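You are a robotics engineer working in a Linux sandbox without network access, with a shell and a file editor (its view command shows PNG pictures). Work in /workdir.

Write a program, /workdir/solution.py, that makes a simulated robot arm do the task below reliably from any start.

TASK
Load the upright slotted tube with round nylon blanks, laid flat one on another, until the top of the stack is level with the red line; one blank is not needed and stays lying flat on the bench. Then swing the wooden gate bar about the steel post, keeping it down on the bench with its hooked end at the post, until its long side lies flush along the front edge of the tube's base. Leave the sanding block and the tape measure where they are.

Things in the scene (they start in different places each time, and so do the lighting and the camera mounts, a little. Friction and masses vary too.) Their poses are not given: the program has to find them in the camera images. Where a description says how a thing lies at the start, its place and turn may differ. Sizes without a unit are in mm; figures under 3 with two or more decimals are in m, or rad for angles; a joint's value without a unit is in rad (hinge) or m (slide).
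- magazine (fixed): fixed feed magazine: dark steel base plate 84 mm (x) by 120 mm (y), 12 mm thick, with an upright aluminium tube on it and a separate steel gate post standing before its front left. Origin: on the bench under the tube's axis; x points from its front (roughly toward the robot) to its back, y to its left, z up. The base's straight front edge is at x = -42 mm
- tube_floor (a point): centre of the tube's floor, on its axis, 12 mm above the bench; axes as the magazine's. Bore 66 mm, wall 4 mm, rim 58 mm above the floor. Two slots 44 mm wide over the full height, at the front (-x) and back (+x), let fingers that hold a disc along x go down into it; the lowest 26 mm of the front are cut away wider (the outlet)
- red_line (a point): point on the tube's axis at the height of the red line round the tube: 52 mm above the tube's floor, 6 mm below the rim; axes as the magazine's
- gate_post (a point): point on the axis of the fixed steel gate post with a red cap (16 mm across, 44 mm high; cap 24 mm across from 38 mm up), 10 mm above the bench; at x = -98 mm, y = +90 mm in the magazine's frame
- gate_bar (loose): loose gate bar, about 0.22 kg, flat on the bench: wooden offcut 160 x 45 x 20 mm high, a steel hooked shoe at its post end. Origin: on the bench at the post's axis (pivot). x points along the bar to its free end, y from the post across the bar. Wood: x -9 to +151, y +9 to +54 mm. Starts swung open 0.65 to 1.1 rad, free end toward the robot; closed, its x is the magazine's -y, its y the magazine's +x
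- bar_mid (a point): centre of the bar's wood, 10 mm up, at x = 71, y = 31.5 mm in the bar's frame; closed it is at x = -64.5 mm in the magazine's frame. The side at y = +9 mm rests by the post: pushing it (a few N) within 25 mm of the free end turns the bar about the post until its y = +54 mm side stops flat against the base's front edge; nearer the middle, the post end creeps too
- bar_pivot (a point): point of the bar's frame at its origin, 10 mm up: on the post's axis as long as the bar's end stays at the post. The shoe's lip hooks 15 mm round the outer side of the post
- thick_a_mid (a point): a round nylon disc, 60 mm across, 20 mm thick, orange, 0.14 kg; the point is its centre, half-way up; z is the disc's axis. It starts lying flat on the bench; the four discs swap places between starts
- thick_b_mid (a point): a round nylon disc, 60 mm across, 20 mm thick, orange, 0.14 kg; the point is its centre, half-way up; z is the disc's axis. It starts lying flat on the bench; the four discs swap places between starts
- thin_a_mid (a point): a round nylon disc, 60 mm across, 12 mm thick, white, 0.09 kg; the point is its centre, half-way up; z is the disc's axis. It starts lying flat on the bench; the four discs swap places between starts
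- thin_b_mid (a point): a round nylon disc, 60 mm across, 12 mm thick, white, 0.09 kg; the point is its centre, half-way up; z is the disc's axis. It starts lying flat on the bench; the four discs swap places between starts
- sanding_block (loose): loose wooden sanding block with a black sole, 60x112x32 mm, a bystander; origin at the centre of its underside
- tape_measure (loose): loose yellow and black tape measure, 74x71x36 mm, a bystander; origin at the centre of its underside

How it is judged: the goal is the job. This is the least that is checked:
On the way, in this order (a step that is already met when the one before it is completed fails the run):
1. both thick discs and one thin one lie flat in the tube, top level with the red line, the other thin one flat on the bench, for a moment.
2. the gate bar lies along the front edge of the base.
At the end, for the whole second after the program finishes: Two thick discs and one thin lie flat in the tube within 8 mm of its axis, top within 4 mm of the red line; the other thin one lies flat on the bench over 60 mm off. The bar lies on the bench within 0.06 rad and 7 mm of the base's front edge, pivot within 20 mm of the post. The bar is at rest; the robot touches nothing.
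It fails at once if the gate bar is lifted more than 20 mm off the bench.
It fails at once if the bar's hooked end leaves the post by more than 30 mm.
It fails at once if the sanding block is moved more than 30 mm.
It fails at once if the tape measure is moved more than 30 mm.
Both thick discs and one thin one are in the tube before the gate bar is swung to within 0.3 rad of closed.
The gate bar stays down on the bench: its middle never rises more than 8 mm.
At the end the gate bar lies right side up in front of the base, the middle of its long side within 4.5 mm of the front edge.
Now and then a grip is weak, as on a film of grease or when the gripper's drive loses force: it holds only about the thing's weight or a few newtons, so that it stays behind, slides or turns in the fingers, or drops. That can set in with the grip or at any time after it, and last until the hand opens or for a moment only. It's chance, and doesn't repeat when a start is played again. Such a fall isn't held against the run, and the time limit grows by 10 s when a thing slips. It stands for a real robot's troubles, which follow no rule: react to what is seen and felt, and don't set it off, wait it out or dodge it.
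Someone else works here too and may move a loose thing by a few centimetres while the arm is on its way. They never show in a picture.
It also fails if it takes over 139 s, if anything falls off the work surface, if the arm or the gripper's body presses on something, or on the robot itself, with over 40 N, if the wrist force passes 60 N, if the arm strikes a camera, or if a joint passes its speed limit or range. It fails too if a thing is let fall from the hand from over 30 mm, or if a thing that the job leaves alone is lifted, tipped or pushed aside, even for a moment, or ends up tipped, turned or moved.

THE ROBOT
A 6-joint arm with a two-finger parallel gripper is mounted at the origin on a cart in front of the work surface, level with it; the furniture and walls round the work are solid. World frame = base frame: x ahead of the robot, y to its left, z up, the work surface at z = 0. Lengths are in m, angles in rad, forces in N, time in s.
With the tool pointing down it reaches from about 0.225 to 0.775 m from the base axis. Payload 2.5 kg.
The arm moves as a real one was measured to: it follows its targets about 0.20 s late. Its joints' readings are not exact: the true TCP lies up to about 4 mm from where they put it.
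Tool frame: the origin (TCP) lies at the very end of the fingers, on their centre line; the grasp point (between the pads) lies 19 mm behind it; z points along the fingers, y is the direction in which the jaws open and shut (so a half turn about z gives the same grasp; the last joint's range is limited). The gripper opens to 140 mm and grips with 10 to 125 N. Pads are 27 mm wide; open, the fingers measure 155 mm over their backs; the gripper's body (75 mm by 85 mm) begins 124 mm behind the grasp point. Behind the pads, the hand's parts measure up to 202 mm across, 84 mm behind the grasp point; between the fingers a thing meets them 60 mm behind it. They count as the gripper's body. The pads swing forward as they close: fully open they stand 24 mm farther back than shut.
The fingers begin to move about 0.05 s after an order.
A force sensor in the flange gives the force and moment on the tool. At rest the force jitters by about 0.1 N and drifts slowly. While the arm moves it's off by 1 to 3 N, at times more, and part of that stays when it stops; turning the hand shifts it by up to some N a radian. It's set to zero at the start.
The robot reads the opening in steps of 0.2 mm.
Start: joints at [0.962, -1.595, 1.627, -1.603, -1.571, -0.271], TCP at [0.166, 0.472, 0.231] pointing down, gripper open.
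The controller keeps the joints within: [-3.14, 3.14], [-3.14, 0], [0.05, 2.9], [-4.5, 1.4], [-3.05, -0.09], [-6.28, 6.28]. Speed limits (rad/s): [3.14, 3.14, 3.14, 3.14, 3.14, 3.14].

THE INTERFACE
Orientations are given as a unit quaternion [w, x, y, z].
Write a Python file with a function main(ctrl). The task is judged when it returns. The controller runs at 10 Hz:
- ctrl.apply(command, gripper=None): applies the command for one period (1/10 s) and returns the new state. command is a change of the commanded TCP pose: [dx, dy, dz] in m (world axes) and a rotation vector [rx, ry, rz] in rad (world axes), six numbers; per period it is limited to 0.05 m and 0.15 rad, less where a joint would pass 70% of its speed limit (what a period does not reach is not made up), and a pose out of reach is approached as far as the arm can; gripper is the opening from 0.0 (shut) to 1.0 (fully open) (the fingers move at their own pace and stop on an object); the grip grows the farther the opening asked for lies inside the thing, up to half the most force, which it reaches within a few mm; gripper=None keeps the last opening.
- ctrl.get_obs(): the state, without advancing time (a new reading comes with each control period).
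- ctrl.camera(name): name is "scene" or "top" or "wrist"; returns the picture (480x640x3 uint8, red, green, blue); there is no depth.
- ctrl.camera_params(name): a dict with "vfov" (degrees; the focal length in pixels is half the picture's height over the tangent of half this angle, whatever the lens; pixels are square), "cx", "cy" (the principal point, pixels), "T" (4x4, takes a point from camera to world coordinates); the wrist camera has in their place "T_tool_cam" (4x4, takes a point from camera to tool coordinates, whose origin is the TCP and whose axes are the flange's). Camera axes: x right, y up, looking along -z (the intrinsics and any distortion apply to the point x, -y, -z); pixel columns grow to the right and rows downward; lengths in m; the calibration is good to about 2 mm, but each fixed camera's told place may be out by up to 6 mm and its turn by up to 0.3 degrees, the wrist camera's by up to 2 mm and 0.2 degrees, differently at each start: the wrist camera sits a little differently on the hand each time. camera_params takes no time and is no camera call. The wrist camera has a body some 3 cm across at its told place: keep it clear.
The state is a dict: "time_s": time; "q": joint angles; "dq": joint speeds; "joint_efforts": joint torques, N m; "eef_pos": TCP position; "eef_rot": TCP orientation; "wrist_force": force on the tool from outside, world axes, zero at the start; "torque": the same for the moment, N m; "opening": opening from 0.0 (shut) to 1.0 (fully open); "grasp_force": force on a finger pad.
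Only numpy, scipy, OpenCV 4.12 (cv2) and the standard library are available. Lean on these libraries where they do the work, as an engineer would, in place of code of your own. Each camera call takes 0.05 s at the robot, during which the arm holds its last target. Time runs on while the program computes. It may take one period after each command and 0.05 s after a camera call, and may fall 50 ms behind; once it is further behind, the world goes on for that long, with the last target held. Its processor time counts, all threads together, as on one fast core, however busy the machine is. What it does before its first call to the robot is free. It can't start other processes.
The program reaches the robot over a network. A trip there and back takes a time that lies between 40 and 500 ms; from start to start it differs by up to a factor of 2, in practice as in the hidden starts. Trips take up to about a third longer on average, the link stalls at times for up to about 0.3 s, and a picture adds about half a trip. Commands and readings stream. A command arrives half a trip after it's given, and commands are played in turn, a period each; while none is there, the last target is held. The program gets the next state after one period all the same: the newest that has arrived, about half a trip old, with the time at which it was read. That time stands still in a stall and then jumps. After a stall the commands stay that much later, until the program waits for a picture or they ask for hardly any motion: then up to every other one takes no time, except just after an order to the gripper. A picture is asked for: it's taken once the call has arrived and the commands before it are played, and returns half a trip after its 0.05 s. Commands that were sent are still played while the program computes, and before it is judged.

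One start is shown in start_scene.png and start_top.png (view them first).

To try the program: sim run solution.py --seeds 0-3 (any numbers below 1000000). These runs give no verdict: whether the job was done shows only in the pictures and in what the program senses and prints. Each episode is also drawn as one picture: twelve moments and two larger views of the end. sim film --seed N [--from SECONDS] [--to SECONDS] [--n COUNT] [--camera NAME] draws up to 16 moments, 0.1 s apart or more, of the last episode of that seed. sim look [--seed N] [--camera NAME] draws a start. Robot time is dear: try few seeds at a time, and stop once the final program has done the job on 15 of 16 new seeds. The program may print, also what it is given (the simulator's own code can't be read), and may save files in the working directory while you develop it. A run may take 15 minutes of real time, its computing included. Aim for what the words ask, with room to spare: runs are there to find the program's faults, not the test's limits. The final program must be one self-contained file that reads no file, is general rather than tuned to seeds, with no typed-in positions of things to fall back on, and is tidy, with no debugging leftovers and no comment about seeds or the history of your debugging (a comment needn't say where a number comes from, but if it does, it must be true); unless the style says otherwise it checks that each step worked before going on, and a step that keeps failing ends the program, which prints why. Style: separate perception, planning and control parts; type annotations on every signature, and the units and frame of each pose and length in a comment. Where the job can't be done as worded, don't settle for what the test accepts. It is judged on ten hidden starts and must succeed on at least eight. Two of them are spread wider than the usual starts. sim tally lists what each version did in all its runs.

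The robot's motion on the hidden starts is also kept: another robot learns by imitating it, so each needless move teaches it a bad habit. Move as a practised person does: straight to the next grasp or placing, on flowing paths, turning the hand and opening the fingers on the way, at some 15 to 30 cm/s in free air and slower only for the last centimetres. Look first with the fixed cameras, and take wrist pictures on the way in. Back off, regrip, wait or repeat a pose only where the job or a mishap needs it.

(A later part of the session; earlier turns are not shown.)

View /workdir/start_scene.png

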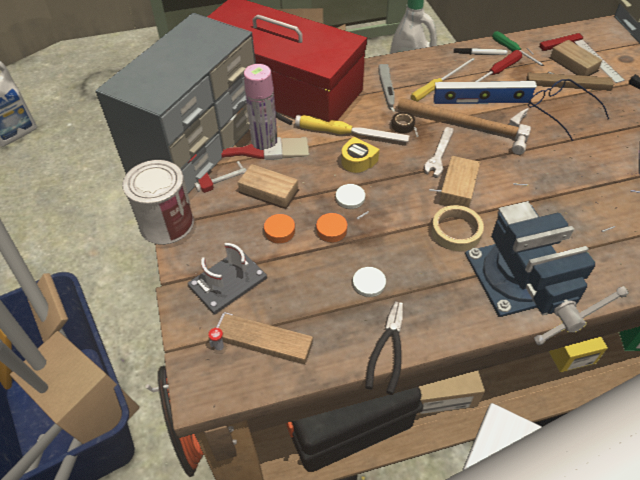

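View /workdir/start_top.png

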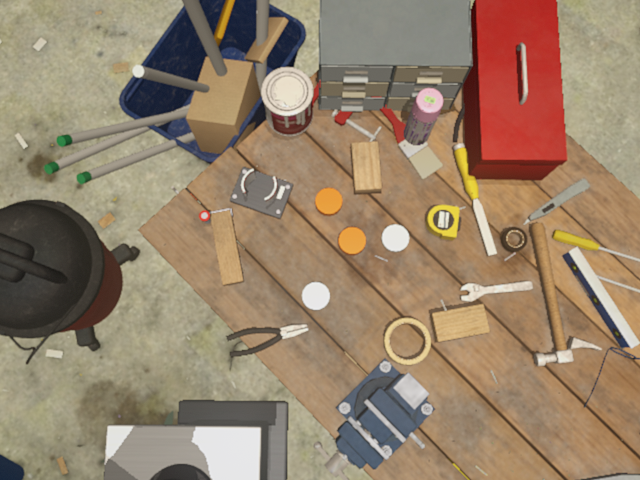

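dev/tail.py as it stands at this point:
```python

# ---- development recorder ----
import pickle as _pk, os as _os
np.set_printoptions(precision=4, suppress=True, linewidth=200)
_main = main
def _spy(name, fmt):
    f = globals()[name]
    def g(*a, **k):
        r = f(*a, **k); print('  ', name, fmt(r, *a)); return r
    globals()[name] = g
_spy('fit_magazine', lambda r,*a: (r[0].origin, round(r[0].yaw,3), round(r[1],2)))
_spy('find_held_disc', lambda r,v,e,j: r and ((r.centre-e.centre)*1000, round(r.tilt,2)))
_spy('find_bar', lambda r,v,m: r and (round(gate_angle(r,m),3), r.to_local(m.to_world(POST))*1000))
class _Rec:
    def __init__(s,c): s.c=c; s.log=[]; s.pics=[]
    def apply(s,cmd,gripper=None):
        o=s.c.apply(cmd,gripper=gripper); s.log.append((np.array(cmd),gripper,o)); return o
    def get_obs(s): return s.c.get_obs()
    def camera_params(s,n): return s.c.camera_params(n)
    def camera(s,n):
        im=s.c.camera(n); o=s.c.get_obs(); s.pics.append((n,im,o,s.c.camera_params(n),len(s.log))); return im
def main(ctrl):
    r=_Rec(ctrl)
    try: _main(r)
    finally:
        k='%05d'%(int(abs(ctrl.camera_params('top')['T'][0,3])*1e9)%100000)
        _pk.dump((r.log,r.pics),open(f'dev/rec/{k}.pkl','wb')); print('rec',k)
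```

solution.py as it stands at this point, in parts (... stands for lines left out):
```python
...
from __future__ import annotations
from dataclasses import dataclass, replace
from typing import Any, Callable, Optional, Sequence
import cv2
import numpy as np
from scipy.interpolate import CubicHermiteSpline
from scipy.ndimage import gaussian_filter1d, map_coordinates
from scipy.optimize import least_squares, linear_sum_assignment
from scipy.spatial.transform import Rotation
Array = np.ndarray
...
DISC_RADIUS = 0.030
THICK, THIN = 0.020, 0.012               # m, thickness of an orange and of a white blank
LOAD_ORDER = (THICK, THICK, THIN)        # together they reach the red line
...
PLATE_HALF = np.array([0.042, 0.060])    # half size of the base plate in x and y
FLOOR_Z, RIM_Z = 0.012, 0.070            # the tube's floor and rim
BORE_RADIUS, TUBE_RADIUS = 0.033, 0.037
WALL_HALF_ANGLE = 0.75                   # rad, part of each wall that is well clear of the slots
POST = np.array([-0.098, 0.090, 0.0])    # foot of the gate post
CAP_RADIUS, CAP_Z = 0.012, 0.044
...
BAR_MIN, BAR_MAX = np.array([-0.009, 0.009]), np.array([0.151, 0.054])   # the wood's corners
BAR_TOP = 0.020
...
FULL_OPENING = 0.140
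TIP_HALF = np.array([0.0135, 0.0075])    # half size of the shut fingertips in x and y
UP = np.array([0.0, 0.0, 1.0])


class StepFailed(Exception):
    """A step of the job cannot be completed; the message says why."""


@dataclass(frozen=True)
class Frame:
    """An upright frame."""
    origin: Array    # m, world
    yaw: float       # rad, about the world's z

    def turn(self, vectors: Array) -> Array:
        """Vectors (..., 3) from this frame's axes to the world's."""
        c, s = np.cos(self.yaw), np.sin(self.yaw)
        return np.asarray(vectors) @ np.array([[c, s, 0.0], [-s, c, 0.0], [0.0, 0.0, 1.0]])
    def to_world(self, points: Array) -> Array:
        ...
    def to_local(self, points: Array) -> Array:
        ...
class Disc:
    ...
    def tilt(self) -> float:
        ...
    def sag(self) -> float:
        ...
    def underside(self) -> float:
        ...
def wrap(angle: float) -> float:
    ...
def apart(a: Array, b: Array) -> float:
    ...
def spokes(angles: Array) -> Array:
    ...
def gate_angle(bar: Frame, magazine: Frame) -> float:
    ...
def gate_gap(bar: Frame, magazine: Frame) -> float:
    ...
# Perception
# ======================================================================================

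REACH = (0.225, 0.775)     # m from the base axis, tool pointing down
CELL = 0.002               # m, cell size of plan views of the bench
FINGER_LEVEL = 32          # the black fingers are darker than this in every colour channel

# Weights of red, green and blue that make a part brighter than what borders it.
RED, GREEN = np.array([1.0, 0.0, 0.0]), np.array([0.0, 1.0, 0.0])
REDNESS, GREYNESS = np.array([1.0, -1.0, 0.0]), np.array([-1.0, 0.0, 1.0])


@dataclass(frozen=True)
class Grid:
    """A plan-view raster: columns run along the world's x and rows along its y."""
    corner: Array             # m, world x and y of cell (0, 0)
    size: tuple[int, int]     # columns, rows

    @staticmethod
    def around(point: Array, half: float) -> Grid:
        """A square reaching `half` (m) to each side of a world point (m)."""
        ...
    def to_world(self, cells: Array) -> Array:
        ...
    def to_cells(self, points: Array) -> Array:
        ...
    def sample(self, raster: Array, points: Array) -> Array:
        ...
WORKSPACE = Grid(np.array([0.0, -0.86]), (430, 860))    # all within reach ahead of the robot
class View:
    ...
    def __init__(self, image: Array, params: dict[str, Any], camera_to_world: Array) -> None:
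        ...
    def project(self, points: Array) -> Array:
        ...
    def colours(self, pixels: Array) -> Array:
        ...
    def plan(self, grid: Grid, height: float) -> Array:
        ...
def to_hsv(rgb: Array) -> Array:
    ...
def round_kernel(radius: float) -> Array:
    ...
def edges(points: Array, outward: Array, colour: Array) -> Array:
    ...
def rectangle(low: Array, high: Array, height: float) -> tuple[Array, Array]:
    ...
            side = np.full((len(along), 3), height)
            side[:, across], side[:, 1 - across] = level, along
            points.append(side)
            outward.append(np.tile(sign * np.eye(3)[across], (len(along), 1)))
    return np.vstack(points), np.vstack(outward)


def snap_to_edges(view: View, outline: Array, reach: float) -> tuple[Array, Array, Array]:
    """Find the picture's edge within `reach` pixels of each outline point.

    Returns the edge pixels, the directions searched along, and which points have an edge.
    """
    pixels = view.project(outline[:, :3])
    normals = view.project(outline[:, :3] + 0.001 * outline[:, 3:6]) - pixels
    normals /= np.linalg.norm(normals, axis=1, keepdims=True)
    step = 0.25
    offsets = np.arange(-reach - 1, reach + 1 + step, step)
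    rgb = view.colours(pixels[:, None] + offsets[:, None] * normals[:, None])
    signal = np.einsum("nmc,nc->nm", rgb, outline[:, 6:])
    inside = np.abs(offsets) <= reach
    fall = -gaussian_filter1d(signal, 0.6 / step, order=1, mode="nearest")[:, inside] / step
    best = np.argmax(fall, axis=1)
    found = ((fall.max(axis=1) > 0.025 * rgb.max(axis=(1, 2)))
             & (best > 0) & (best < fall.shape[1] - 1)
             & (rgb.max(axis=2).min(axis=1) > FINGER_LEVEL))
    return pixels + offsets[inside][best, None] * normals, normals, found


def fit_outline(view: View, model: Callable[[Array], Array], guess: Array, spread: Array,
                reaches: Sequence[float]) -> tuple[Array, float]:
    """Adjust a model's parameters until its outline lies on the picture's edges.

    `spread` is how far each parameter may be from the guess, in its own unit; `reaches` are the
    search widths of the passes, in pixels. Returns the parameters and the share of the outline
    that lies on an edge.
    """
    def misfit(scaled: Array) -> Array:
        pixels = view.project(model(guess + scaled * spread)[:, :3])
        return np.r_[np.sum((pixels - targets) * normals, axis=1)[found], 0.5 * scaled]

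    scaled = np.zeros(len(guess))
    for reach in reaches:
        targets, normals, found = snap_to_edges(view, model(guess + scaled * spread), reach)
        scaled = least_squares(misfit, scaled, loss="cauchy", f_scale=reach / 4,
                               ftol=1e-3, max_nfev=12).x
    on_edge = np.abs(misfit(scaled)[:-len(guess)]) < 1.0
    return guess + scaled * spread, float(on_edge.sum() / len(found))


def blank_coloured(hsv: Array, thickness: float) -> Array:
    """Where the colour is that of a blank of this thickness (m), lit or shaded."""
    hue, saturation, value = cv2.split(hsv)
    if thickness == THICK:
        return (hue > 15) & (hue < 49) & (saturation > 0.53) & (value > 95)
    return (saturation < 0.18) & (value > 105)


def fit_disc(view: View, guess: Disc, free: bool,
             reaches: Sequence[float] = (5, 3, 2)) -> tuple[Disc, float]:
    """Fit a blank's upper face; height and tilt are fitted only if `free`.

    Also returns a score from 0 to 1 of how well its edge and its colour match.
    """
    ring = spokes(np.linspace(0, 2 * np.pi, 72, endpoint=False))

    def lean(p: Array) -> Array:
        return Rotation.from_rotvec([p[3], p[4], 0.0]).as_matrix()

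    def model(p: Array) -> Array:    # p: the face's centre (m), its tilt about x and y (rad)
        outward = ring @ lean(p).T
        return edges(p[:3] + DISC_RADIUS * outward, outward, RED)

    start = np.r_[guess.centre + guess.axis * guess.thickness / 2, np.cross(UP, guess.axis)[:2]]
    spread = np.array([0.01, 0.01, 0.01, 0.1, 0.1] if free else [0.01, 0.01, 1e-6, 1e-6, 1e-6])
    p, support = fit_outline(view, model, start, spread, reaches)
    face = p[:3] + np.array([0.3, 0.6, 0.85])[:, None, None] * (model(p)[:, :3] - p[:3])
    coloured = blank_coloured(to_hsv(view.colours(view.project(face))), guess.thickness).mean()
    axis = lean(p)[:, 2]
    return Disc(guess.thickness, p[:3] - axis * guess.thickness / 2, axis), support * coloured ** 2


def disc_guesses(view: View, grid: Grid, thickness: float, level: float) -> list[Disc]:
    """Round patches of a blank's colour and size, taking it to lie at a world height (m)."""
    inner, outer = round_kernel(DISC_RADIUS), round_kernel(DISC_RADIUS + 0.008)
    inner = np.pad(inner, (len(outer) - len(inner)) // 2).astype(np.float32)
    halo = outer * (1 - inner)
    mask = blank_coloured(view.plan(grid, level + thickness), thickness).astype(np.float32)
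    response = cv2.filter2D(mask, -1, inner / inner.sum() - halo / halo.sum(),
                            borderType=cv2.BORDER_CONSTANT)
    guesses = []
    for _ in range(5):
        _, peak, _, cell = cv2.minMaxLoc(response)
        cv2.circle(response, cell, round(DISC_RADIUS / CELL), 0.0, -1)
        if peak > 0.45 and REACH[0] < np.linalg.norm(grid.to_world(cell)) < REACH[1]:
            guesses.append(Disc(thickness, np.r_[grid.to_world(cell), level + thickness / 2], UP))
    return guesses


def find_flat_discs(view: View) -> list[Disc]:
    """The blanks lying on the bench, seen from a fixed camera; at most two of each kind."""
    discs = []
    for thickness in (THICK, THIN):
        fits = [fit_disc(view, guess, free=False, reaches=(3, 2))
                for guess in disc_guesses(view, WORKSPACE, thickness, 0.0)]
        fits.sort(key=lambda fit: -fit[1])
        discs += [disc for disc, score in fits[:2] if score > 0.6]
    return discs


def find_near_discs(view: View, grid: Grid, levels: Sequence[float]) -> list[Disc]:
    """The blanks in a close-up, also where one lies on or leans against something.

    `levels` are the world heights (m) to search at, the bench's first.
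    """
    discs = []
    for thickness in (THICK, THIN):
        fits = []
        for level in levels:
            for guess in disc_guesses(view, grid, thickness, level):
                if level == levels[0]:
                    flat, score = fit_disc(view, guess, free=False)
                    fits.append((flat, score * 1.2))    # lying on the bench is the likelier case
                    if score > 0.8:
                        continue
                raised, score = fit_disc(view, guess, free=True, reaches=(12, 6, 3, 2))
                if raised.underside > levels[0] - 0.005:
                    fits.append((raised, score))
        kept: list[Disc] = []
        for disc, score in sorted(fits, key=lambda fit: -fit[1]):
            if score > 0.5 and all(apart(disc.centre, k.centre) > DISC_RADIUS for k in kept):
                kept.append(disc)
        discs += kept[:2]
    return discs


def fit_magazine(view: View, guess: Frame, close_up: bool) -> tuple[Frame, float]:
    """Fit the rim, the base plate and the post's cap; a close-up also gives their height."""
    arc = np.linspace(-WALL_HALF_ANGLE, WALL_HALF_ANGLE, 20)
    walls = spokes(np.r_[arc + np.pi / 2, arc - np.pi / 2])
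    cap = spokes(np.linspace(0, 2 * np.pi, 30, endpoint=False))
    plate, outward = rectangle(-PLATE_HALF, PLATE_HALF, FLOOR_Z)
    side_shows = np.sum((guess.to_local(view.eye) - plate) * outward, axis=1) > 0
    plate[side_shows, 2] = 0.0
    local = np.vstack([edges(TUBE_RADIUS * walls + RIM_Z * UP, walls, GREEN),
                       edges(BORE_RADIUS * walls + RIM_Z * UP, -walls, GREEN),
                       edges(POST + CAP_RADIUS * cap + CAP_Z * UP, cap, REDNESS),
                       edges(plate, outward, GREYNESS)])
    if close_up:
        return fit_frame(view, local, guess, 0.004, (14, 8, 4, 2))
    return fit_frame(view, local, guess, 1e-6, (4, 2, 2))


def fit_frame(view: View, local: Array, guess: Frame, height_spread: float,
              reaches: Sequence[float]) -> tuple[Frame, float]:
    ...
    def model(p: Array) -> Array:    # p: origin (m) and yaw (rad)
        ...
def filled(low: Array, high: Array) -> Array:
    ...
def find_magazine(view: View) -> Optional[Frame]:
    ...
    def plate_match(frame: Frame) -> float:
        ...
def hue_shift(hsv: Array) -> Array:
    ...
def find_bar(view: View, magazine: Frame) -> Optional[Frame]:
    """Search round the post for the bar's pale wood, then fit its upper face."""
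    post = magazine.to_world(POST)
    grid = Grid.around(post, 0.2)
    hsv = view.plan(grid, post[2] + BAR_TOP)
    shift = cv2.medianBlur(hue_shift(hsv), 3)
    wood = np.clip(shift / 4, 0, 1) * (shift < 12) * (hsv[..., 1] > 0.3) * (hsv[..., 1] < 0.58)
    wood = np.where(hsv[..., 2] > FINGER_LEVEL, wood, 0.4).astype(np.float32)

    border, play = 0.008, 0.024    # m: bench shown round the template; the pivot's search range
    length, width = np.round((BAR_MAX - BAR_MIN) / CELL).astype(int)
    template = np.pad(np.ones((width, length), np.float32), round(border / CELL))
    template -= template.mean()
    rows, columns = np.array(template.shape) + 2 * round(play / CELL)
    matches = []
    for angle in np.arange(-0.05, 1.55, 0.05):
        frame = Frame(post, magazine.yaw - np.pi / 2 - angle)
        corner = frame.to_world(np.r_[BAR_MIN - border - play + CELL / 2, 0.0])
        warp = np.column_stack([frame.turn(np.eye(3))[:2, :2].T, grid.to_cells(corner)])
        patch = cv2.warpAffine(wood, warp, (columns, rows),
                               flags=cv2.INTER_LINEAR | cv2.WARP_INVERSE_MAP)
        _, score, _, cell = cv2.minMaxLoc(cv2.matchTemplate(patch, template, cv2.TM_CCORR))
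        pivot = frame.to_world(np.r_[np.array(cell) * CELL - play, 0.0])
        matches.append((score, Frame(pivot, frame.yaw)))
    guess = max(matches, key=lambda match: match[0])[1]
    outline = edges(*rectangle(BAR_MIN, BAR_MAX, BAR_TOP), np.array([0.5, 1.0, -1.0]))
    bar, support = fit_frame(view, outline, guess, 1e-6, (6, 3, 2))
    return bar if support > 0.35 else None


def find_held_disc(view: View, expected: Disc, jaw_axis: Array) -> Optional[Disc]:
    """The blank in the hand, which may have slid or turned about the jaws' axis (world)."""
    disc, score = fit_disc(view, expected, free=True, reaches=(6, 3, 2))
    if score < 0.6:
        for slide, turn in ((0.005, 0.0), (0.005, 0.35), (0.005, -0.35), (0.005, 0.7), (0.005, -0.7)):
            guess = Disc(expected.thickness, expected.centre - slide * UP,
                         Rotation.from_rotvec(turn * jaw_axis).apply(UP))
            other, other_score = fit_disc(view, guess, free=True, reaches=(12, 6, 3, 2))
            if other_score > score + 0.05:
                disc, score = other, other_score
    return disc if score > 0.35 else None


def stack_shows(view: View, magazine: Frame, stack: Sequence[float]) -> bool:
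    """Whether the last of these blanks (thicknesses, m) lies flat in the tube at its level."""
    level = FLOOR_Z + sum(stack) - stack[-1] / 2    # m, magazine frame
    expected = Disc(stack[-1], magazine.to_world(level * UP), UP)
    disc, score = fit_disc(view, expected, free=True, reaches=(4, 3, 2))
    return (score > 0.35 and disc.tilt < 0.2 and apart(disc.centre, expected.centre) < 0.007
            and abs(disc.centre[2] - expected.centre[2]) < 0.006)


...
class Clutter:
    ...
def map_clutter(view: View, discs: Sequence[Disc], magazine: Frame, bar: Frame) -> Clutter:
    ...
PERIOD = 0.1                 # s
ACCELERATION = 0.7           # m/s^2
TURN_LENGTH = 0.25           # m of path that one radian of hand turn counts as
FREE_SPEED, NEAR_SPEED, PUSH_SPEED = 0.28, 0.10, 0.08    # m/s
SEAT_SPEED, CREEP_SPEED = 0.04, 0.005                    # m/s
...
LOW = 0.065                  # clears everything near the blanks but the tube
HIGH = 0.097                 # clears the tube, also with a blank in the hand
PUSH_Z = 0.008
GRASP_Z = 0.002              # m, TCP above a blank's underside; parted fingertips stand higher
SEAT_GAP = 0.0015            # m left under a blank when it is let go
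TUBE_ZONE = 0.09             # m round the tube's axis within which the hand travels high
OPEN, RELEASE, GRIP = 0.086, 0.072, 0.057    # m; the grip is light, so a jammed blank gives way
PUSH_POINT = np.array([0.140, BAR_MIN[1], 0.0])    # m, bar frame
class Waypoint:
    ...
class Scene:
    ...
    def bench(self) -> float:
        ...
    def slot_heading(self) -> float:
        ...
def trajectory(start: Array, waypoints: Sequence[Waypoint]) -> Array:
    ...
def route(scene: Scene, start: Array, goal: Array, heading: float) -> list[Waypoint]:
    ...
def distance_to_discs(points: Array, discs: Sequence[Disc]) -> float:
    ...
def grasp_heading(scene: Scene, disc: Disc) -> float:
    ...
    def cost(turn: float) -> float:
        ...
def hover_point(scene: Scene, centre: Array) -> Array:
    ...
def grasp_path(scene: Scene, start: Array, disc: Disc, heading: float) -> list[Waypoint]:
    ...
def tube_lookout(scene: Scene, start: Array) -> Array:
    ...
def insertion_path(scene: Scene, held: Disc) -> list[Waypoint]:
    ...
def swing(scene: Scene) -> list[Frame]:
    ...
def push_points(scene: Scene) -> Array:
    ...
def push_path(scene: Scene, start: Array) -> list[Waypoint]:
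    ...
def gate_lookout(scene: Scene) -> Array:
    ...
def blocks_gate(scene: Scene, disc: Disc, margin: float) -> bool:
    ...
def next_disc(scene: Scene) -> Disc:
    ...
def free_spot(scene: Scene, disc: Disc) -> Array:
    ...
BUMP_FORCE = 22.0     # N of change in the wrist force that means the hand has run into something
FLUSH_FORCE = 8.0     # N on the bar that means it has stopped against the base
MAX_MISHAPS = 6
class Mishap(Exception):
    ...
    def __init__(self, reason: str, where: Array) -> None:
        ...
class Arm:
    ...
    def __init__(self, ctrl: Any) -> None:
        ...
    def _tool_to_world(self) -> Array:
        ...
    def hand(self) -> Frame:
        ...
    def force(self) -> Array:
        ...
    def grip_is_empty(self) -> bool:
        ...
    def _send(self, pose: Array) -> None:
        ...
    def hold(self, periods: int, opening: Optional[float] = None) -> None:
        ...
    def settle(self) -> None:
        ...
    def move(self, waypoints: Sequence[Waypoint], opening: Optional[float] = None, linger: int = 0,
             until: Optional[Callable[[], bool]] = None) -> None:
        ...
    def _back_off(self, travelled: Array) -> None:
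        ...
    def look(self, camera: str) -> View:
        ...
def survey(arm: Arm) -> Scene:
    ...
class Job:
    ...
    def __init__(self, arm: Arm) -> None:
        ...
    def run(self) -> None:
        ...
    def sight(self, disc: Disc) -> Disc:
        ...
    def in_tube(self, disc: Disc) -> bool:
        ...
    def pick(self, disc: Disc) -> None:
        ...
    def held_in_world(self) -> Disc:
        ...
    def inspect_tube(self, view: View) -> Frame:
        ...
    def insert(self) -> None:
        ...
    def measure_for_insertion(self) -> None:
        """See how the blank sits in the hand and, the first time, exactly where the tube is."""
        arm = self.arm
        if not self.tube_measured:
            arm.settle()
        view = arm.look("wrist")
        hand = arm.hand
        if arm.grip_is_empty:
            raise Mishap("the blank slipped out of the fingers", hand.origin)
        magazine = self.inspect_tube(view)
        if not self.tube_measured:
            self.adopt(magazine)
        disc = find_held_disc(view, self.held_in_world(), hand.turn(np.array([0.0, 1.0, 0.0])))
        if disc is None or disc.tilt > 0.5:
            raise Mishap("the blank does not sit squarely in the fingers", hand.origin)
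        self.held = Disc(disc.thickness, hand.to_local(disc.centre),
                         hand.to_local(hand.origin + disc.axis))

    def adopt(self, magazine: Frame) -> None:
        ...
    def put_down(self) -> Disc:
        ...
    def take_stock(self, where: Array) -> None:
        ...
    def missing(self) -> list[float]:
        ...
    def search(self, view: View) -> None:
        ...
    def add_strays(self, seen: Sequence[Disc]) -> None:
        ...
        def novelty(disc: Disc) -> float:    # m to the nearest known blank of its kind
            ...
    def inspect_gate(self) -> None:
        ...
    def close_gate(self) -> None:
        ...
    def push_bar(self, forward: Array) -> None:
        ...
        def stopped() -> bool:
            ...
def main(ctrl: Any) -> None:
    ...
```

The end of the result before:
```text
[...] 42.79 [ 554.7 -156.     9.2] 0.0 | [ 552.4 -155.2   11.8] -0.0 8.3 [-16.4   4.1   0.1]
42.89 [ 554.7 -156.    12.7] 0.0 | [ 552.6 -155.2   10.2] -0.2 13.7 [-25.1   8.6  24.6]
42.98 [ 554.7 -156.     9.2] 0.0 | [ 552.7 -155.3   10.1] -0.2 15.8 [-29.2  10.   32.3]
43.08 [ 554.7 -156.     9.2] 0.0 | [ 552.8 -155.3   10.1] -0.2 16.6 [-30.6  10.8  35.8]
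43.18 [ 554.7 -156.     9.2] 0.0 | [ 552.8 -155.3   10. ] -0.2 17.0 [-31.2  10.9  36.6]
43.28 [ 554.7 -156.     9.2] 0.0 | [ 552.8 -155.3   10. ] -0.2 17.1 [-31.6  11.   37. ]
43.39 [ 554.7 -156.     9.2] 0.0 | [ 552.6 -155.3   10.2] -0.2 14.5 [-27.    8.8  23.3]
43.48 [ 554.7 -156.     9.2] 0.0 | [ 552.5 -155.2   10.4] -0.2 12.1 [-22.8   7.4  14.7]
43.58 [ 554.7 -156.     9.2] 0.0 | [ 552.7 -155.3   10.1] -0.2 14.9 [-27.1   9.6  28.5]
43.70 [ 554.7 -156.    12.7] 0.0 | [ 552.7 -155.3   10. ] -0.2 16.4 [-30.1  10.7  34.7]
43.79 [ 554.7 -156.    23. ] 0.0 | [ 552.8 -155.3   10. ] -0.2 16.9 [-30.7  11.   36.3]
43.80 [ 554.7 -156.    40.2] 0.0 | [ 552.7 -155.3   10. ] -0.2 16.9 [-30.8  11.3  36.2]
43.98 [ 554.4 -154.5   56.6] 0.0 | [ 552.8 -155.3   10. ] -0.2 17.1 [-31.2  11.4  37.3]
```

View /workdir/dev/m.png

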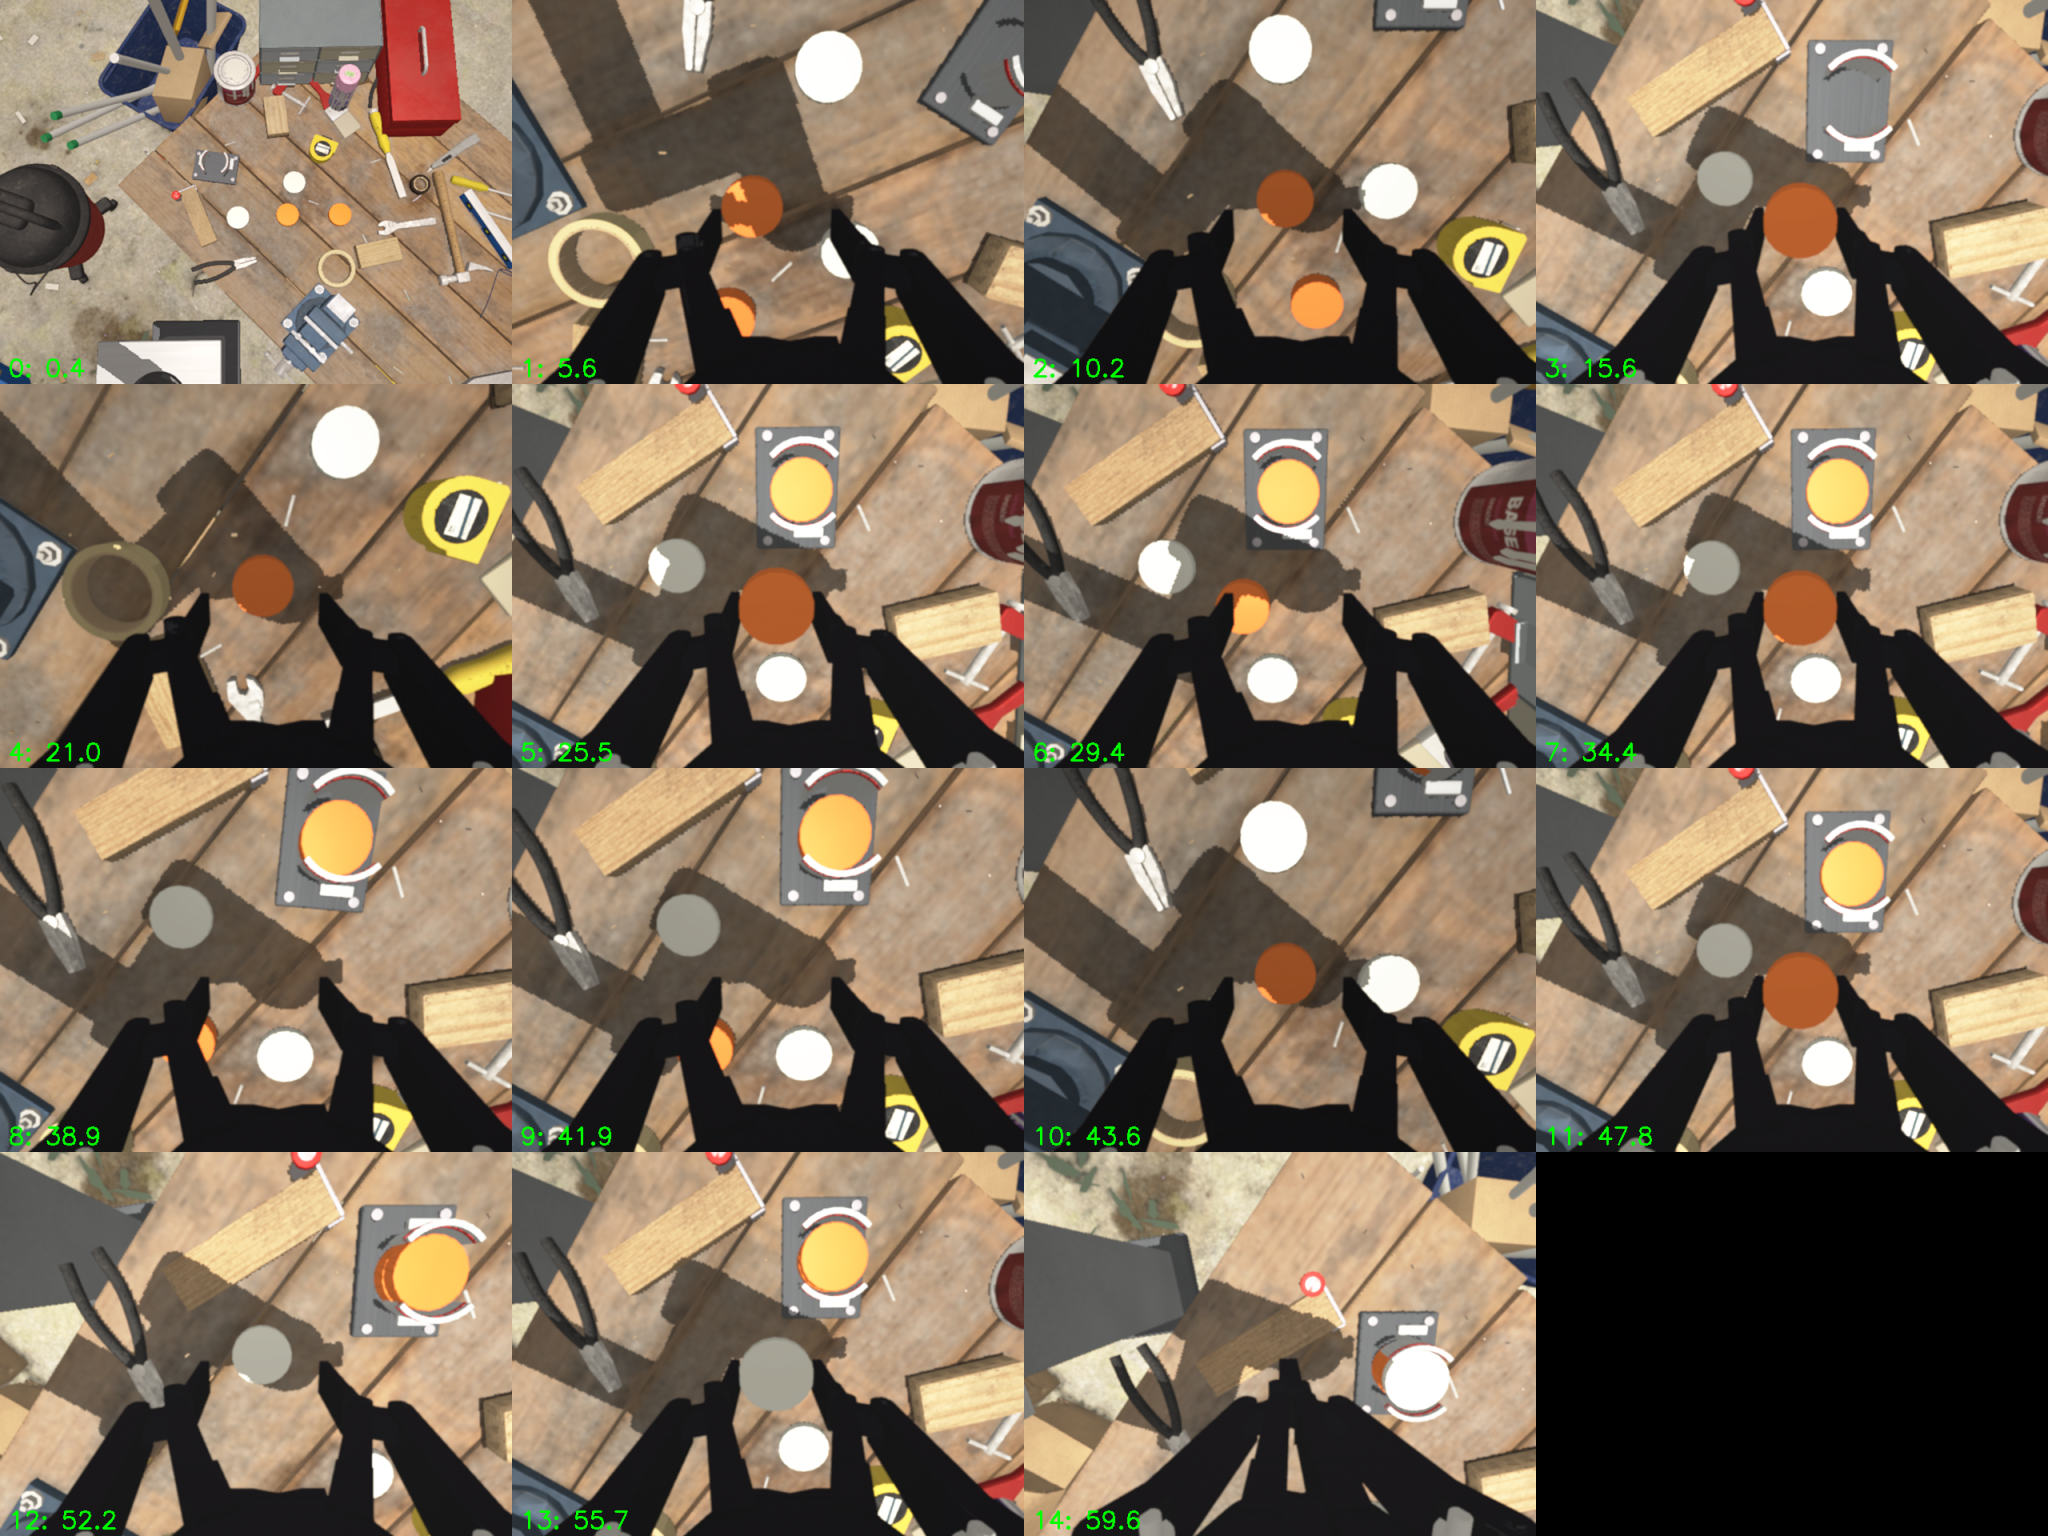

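```bash
cd /workdir; python3 - <<'E'
s=open('solution.py').read()
def between(a,b,new):
    global s
    i=s.index(a); j=s.index(b,i); s=s[:i]+new+s[j:]
def rep(a,b):
    global s
    assert a in s,a
    s=s.replace(a,b)
between("# Weights of red","\n\n@dataclass(frozen=True)\nclass Grid",'''# Weights of log red, green and blue by which a part stands out from what borders it.
# Weights that sum to zero are blind to shadows.
ORANGE, WHITE = np.array([1.0, 0.0, -1.0]), np.array([-1.0, 0.4, 1.0])
RED, GREY = np.array([1.0, -1.0, 0.0]), np.array([-1.0, 0.0, 1.0])
BRIGHT, WOOD = np.array([0.0, 1.0, 0.0]), np.array([-0.6, 2.5, -1.7])

# How far a fit may move a blank: x, y, z (m) and tilt about x and y (rad).
SLIDE = np.array([0.01, 0.01, 1e-6, 1e-6, 1e-6])
SLIDE_RISE = np.array([0.01, 0.01, 0.01, 1e-6, 1e-6])
SLIDE_RISE_TILT = np.array([0.01, 0.01, 0.01, 0.1, 0.1])
''')
between("def snap_to_edges","def fit_outline",'''def block_outline(low: Array, high: Array, height: float, eye: Array, colour: Array) -> Array:
    """Silhouette of a block on the bench seen from `eye`; all in m in the block's frame."""
    points, outward = rectangle(low, high, height)
    points[np.sum((eye - points) * outward, axis=1) > 0, 2] = 0.0
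    return edges(points, outward, colour)


def snap_to_edges(view: View, outline: Array, reach: float) -> tuple[Array, Array, Array]:
    """Find the picture's edge within `reach` pixels of each outline point.

    Returns the edge pixels, the directions searched along, and which points have an edge.
    """
    step = 0.25    # pixels

    def slope(profiles: Array) -> Array:
        return gaussian_filter1d(profiles, 0.6 / step, axis=1, order=1, mode="nearest") / step

    pixels = view.project(outline[:, :3])
    normals = view.project(outline[:, :3] + 0.001 * outline[:, 3:6]) - pixels
    normals /= np.linalg.norm(normals, axis=1, keepdims=True)
    offsets = np.arange(-reach - 1, reach + 1 + step, step)
    rgb = view.colours(pixels[:, None] + offsets[:, None] * normals[:, None])
    by_finger = minimum_filter1d(rgb.max(axis=2), round(5 / step), axis=1) < FINGER_LEVEL
    fall = -slope(np.einsum("nmc,nc->nm", np.log(rgb + 5), outline[:, 6:])) * ~by_finger
    rough = offsets[np.argmax(fall, axis=1)]
    # The colour picks the right edge; the plain gradient then places it without bias.
    sharpness = np.linalg.norm(slope(rgb), axis=2) * (np.abs(offsets - rough[:, None]) <= 0.75)
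    exact = offsets[np.argmax(sharpness, axis=1)]
    found = (fall.max(axis=1) > 0.035) & (np.abs(rough) < reach) & ~by_finger.any(axis=1)
    return pixels + exact[:, None] * normals, normals, found


''')
rep('''    by_finger = minimum_filter1d(rgb.max(axis=2), round(5 / step), axis=1) < FINGER_LEVEL
''','''    by_finger = rgb.max(axis=2).min(axis=1) < FINGER_LEVEL
''')
rep(" * ~by_finger\n","\n"); rep("~by_finger.any(axis=1)","~by_finger")
rep("(hue < 49) & (saturation > 0.53)","(hue < 53) & (saturation > 0.5)")
between("def fit_disc","def disc_guesses",'''def fit_disc(view: View, guess: Disc, freedom: Array,
             reaches: Sequence[float]) -> tuple[Disc, float]:
    """Fit a blank's silhouette; also score from 0 to 1 how well its edge and colour match."""
    ring = spokes(np.linspace(0, 2 * np.pi, 72, endpoint=False))

    def lean(p: Array) -> Array:
        return cv2.Rodrigues(np.array([p[3], p[4], 0.0]))[0]

    def model(p: Array) -> Array:    # p: the centre (m) and the tilt about x and y (rad)
        turn = lean(p)
        outward = ring @ turn.T
        girdle = p[:3] + DISC_RADIUS * outward
        side_shows = np.sum((view.eye - girdle) * outward, axis=1, keepdims=True) > 0
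        return edges(girdle + np.where(side_shows, -0.5, 0.5) * guess.thickness * turn[:, 2],
                     outward, ORANGE if guess.thickness == THICK else WHITE)

    start = np.r_[guess.centre, np.cross(UP, guess.axis)[:2] / np.sinc(guess.tilt / np.pi)]
    p, support = fit_outline(view, model, start, freedom, reaches)
    face = p[:3] + np.array([0.3, 0.6, 0.85])[:, None, None] * (model(p)[:, :3] - p[:3])
    hsv = to_hsv(view.colours(view.project(face)))
    coloured = blank_coloured(hsv, guess.thickness).mean()
    return Disc(guess.thickness, p[:3], lean(p)[:, 2]), support * coloured


def fit_astray(view: View, guess: Disc) -> tuple[Disc, float]:
    """Fit a blank at any height and, if that matches clearly better, at any tilt; with its score."""
    level, level_score = fit_disc(view, guess, SLIDE_RISE, (12, 6, 3, 2))
    tilted, tilted_score = fit_disc(view, level, SLIDE_RISE_TILT, (6, 3, 2))
    return (tilted, tilted_score) if tilted_score > level_score + 0.1 else (level, level_score)


''')
rep("fit_disc(view, guess, free=False, reaches=(3, 2))","fit_disc(view, guess, SLIDE, (3, 2))")
rep("fit_disc(view, guess, free=False)","fit_disc(view, guess, SLIDE, (6, 3, 2))")
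rep("raised, score = fit_disc(view, guess, free=True, reaches=(12, 6, 3, 2))","raised, score = fit_astray(view, guess)")
rep("if raised.underside > levels[0] - 0.005:","if raised.underside > levels[0] + 0.004:")
between("    plate, outward = rectangle(-PLATE_HALF, PLATE_HALF, FLOOR_Z)","    local = np.vstack","    eye = guess.to_local(view.eye)\n")
rep("edges(plate, outward, GREYNESS)","block_outline(-PLATE_HALF, PLATE_HALF, FLOOR_Z, eye, GREY)")
rep("walls, GREEN","walls, BRIGHT"); rep("REDNESS","RED")
rep("edges(*rectangle(BAR_MIN, BAR_MAX, BAR_TOP), np.array([0.5, 1.0, -1.0]))","block_outline(BAR_MIN, BAR_MAX, BAR_TOP, guess.to_local(view.eye), WOOD)")
between("def find_held_disc","def stack_shows",'''def find_held_disc(view: View, expected: Disc) -> Optional[Disc]:
    """The blank in the hand, which may have slid or turned."""
    disc, score = fit_disc(view, expected, SLIDE_RISE, (6, 3, 2))
    if score < 0.6:
        disc, score = max((disc, score), fit_astray(view, expected), key=lambda fit: fit[1])
    return disc if score > 0.3 else None


''')
rep("fit_disc(view, expected, free=True, reaches=(4, 3, 2))","fit_disc(view, expected, SLIDE_RISE, (5, 3, 2))")
rep("score > 0.35 and disc.tilt < 0.2 and","score > 0.35 and")
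rep(", hand.turn(np.array([0.0, 1.0, 0.0])))\n        if disc is None",")\n        if disc is None")
open('solution.py','w').write(s)
E
cat > dev/t2.py <<'E'
import sys,pickle,time,glob; sys.path.insert(0,'.')
from solution import *
import solution as S
np.set_printoptions(precision=1,suppress=True,linewidth=200)
sup=[]; ff=S.fit_frame
def spy(*a):
    r=ff(*a); sup.append(r[1]); return r
S.fit_frame=spy
tiles=[]
for k in sys.argv[1:]:
  log,pics=pickle.load(open(f'dev/rec/{k}.pkl','rb')); print('==',k)
  for i,(n,im,o,p,_) in enumerate(pics):
    if n!='wrist':
        v=View(im,p,p['T']); m=find_magazine(v); print(len(find_flat_discs(v))); continue
    T=np.eye(4);T[:3,:3]=Rotation.from_quat(np.roll(o['eef_rot'],-1)).as_matrix();T[:3,3]=o['eef_pos']
    v=View(im,p,T@p['T_tool_cam']); w=o['opening']*140; out=f'{i} '
    if w>80:
        for x in find_near_discs(v,Grid.around(o['eef_pos'],.13),[m.origin[2]]):
            f,s=fit_disc(v,x,SLIDE_RISE,(3,2)); out+=f' [{x.thickness} {(x.centre-[*o["eef_pos"][:2],m.origin[2]])*1000} t{x.tilt:.2f} dz{(f.centre-x.centre)[2]*1000:.1f} s{s:.2f}]'
    else:
        m,s=fit_magazine(v,m,True); out+=f'mag {m.origin*1000} {s:.2f}'
        for st in ([.02],[.02,.02],[.02,.02,.012]):
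            e=Disc(st[-1],m.to_world((FLOOR_Z+sum(st)-st[-1]/2)*UP),UP); f,s=fit_disc(v,e,SLIDE_RISE,(5,3,2))
            if s>.15: out+=f' st{len(st)}{"*" if stack_shows(v,m,st) else ""} {(f.centre-e.centre)*1000} {s:.2f}'
        if w>50:
            f,s=max((fit_disc(v,Disc(t,o['eef_pos']+(t/2-.002)*UP,UP),SLIDE_RISE,(6,3,2)) for t in (THICK,THIN)),key=lambda a:a[1])
            out+=f' HELD {((f.centre-T[:3,3]-(f.thickness/2-.002)*UP)@T[:3,:3])*1000} {s:.2f}'
        else:
            b=find_bar(v,m); out+=f' BAR {sup[-1]:.2f}'
            if b: out+=f' {gate_angle(b,m):.3f} gap {gate_gap(b,m)*1000:.1f} {b.to_local(m.to_world(POST))*1000}'
            t=cv2.resize(im[30:330,170:500,::-1],None,fx=2,fy=2,interpolation=cv2.INTER_CUBIC)
            if b:
              for u in v.project(b.to_world(rectangle(BAR_MIN,BAR_MAX,.02)[0])): cv2.circle(t,(int((u[0]-170)*2+1),int((u[1]-30)*2+1)),1,(255,0,0),-1)
            tiles.append(t)
    print(out)
tiles=tiles[:9]
while len(tiles)%3: tiles.append(tiles[0]*0)
cv2.imwrite('dev/m.png',np.vstack([np.hstack(tiles[r:r+3]) for r in range(0,len(tiles),3)]))
E
python3 dev/t2.py 90222 62145 12455
```

View /workdir/dev/m.png

```text
== 90222
4
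1  [0.02 [  6.8 -11.8  10. ] t0.00 dz1.5 s0.94]
2 mag [ 636.8 -114.     2. ] 0.76 st3 [-2.4 -0.6 18.1] 0.57 HELD [ 1.4 -0.6 -0.2] 0.97
3  [0.02 [  5.3 -11.4  10. ] t0.00 dz-0.8 s0.94] [0.012 [  37.2 -106.3    6. ] t0.00 dz-1.3 s0.90]
4 mag [ 638.3 -111.8    2.2] 0.67 st1* [ 1.1  2.1 -2.8] 0.97 st2 [  1.1   2.1 -22.7] 0.97 HELD [ 0.6 -0.6  1.8] 0.99
5  [0.012 [ 3.9 -9.9  6. ] t0.00 dz-3.6 s0.94]
6 mag [ 639.3 -113.6    2.5] 0.65 st1 [-1.1  0.8 22.8] 0.89 st2* [-1.1  0.8  2.8] 0.88 HELD [-0.1 -0.5  2.9] 0.97
7 mag [ 635.2 -112.9    2.8] 0.67 st3* [-2.1 -0.2  3.6] 0.54 BAR 0.64 0.908 gap 78.9 [-0.   0.2  0. ]
8 mag [ 636.6 -113.3    5. ] 0.65 st3* [ 1.3  0.2 -2.5] 0.75 BAR 0.57 0.003 gap -0.2 [-0.7 -2.4  0. ]
== 62145
4
1  [0.02 [ 15.1 -14.4  10. ] t0.00 dz-1.0 s0.93] [0.012 [ -42.8 -109.8    6. ] t0.00 dz-2.8 s0.79]
2  [0.02 [-0.2  0.2 10. ] t0.00 dz-0.5 s0.89] [0.012 [-58.9 -95.6   6. ] t0.00 dz-1.3 s0.99]
3 mag [ 654.  -152.8    1.9] 0.75 st3 [-0.3 -0.8 19.2] 0.39 HELD [-0.   1.4  1.5] 0.72
4  [0.02 [-3.3 -5.  10. ] t0.00 dz-3.0 s0.99]
5 mag [ 655.4 -150.7    2.7] 0.82 st1* [ 0.8 -0.7 -2.9] 0.96 st2 [  0.7  -0.7 -22.8] 0.96 HELD [-0.8  1.5  3.5] 0.75
6  [0.012 [-0.9  1.   6. ] t0.00 dz-3.9 s1.00]
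7 mag [ 655.7 -146.9    2.9] 0.74 st1 [ 0.1 -0.1 18.4] 1.00 st2* [ 0.1 -0.1 -1.5] 1.00 HELD [-1.1  1.3  3.6] 0.72
8 mag [ 652.  -151.1    3. ] 0.55 st3* [ 0.  -0.6  0.7] 0.67 BAR 0.50 1.056 gap 91.4 [0.  0.5 0. ]
9 mag [ 653.2 -150.1    4.1] 0.52 st3* [ 0.1 -0.6  0.6] 0.60 BAR 0.46 0.023 gap 2.5 [ 1.3 -1.1  0. ]
== 12455
4
1  [0.02 [-18.8 -10.4  10. ] t0.00 dz0.5 s0.90]
2  [0.02 [-0.3 -0.2 10. ] t0.00 dz0.2 s1.00] [0.02 [  19.7 -129.8   10. ] t0.00 dz1.7 s1.00] [0.012 [111.7  -8.5   6. ] t0.00 dz0.0 s0.75]
3 mag [ 612.4 -147.5    2. ] 0.66 st3 [-4.2 -0.7 17.6] 0.46 HELD [-0.2  0.8 12. ] 0.76
4  [0.02 [ 1.4  2.3 10. ] t0.00 dz-1.7 s1.00] [0.012 [ 92.8 122.5   6. ] t0.00 dz-3.6 s0.69]
5 mag [ 612.4 -145.5    2. ] 0.71 st1* [ 2.  -1.8  3.7] 0.64 st2 [  2.   -1.9 -16.2] 0.64 HELD [-0.1  0.9  7.7] 0.76
6  [0.02 [15.6 91.4 25.7] t0.00 dz0.0 s1.00] [0.02 [-51.4 -23.5  10. ] t0.00 dz0.6 s0.66] [0.012 [-128.    32.9    6. ] t0.00 dz-1.2 s0.97] [0.012 [ -32.6 -121.7    6. ] t0.00 dz0.6 s0.76]
7 mag [ 611.5 -146.6    2.5] 0.69 st1* [ 2.4 -1.7  2. ] 0.77 st2 [  2.4  -1.7 -18. ] 0.77 HELD [-3.6  0.9 13. ] 0.74
8  [0.02 [ 69.2 117.3  20.8] t0.00 dz0.0 s0.79] [0.012 [-74.5  58.5   6. ] t0.00 dz-3.2 s1.00] [0.012 [ 20.5 -95.9   6. ] t0.00 dz0.2 s0.81]
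9  [0.02 [ 67.1 115.7  24. ] t0.00 dz-0.2 s0.71] [0.012 [-75.5  57.7   6. ] t0.00 dz-3.0 s1.00] [0.012 [ 19.5 -96.8   6. ] t0.00 dz0.0 s0.82]
10  [0.02 [-0.8 -1.5 10. ] t0.00 dz-2.1 s1.00] [0.012 [  6.7 126.1   6. ] t0.00 dz-2.6 s1.00] [0.012 [102.2 -28.2   6. ] t0.00 dz-1.6 s0.62]
11 mag [ 612.6 -145.7    2.5] 0.69 st1* [ 2.8 -1.7  0.6] 0.77 st2 [  2.7  -1.7 -19.2] 0.74 HELD [-0.6  0.9  8. ] 0.76
12  [0.012 [ 0.1 -0.1  6. ] t0.00 dz-2.4 s1.00]
13 mag [ 613.4 -147.6    2.8] 0.65 st1 [ 1.  -0.6 25.7] 0.88 st2* [ 1.1 -0.5  5.3] 0.83 HELD [-0.6  0.8  3.1] 0.74
14 mag [ 610.3 -145.9    2.6] 0.55 st3 [-1.7  1.4  6.4] 0.51 BAR 0.70 1.029 gap 88.7 [0.3 0.1 0. ]
```

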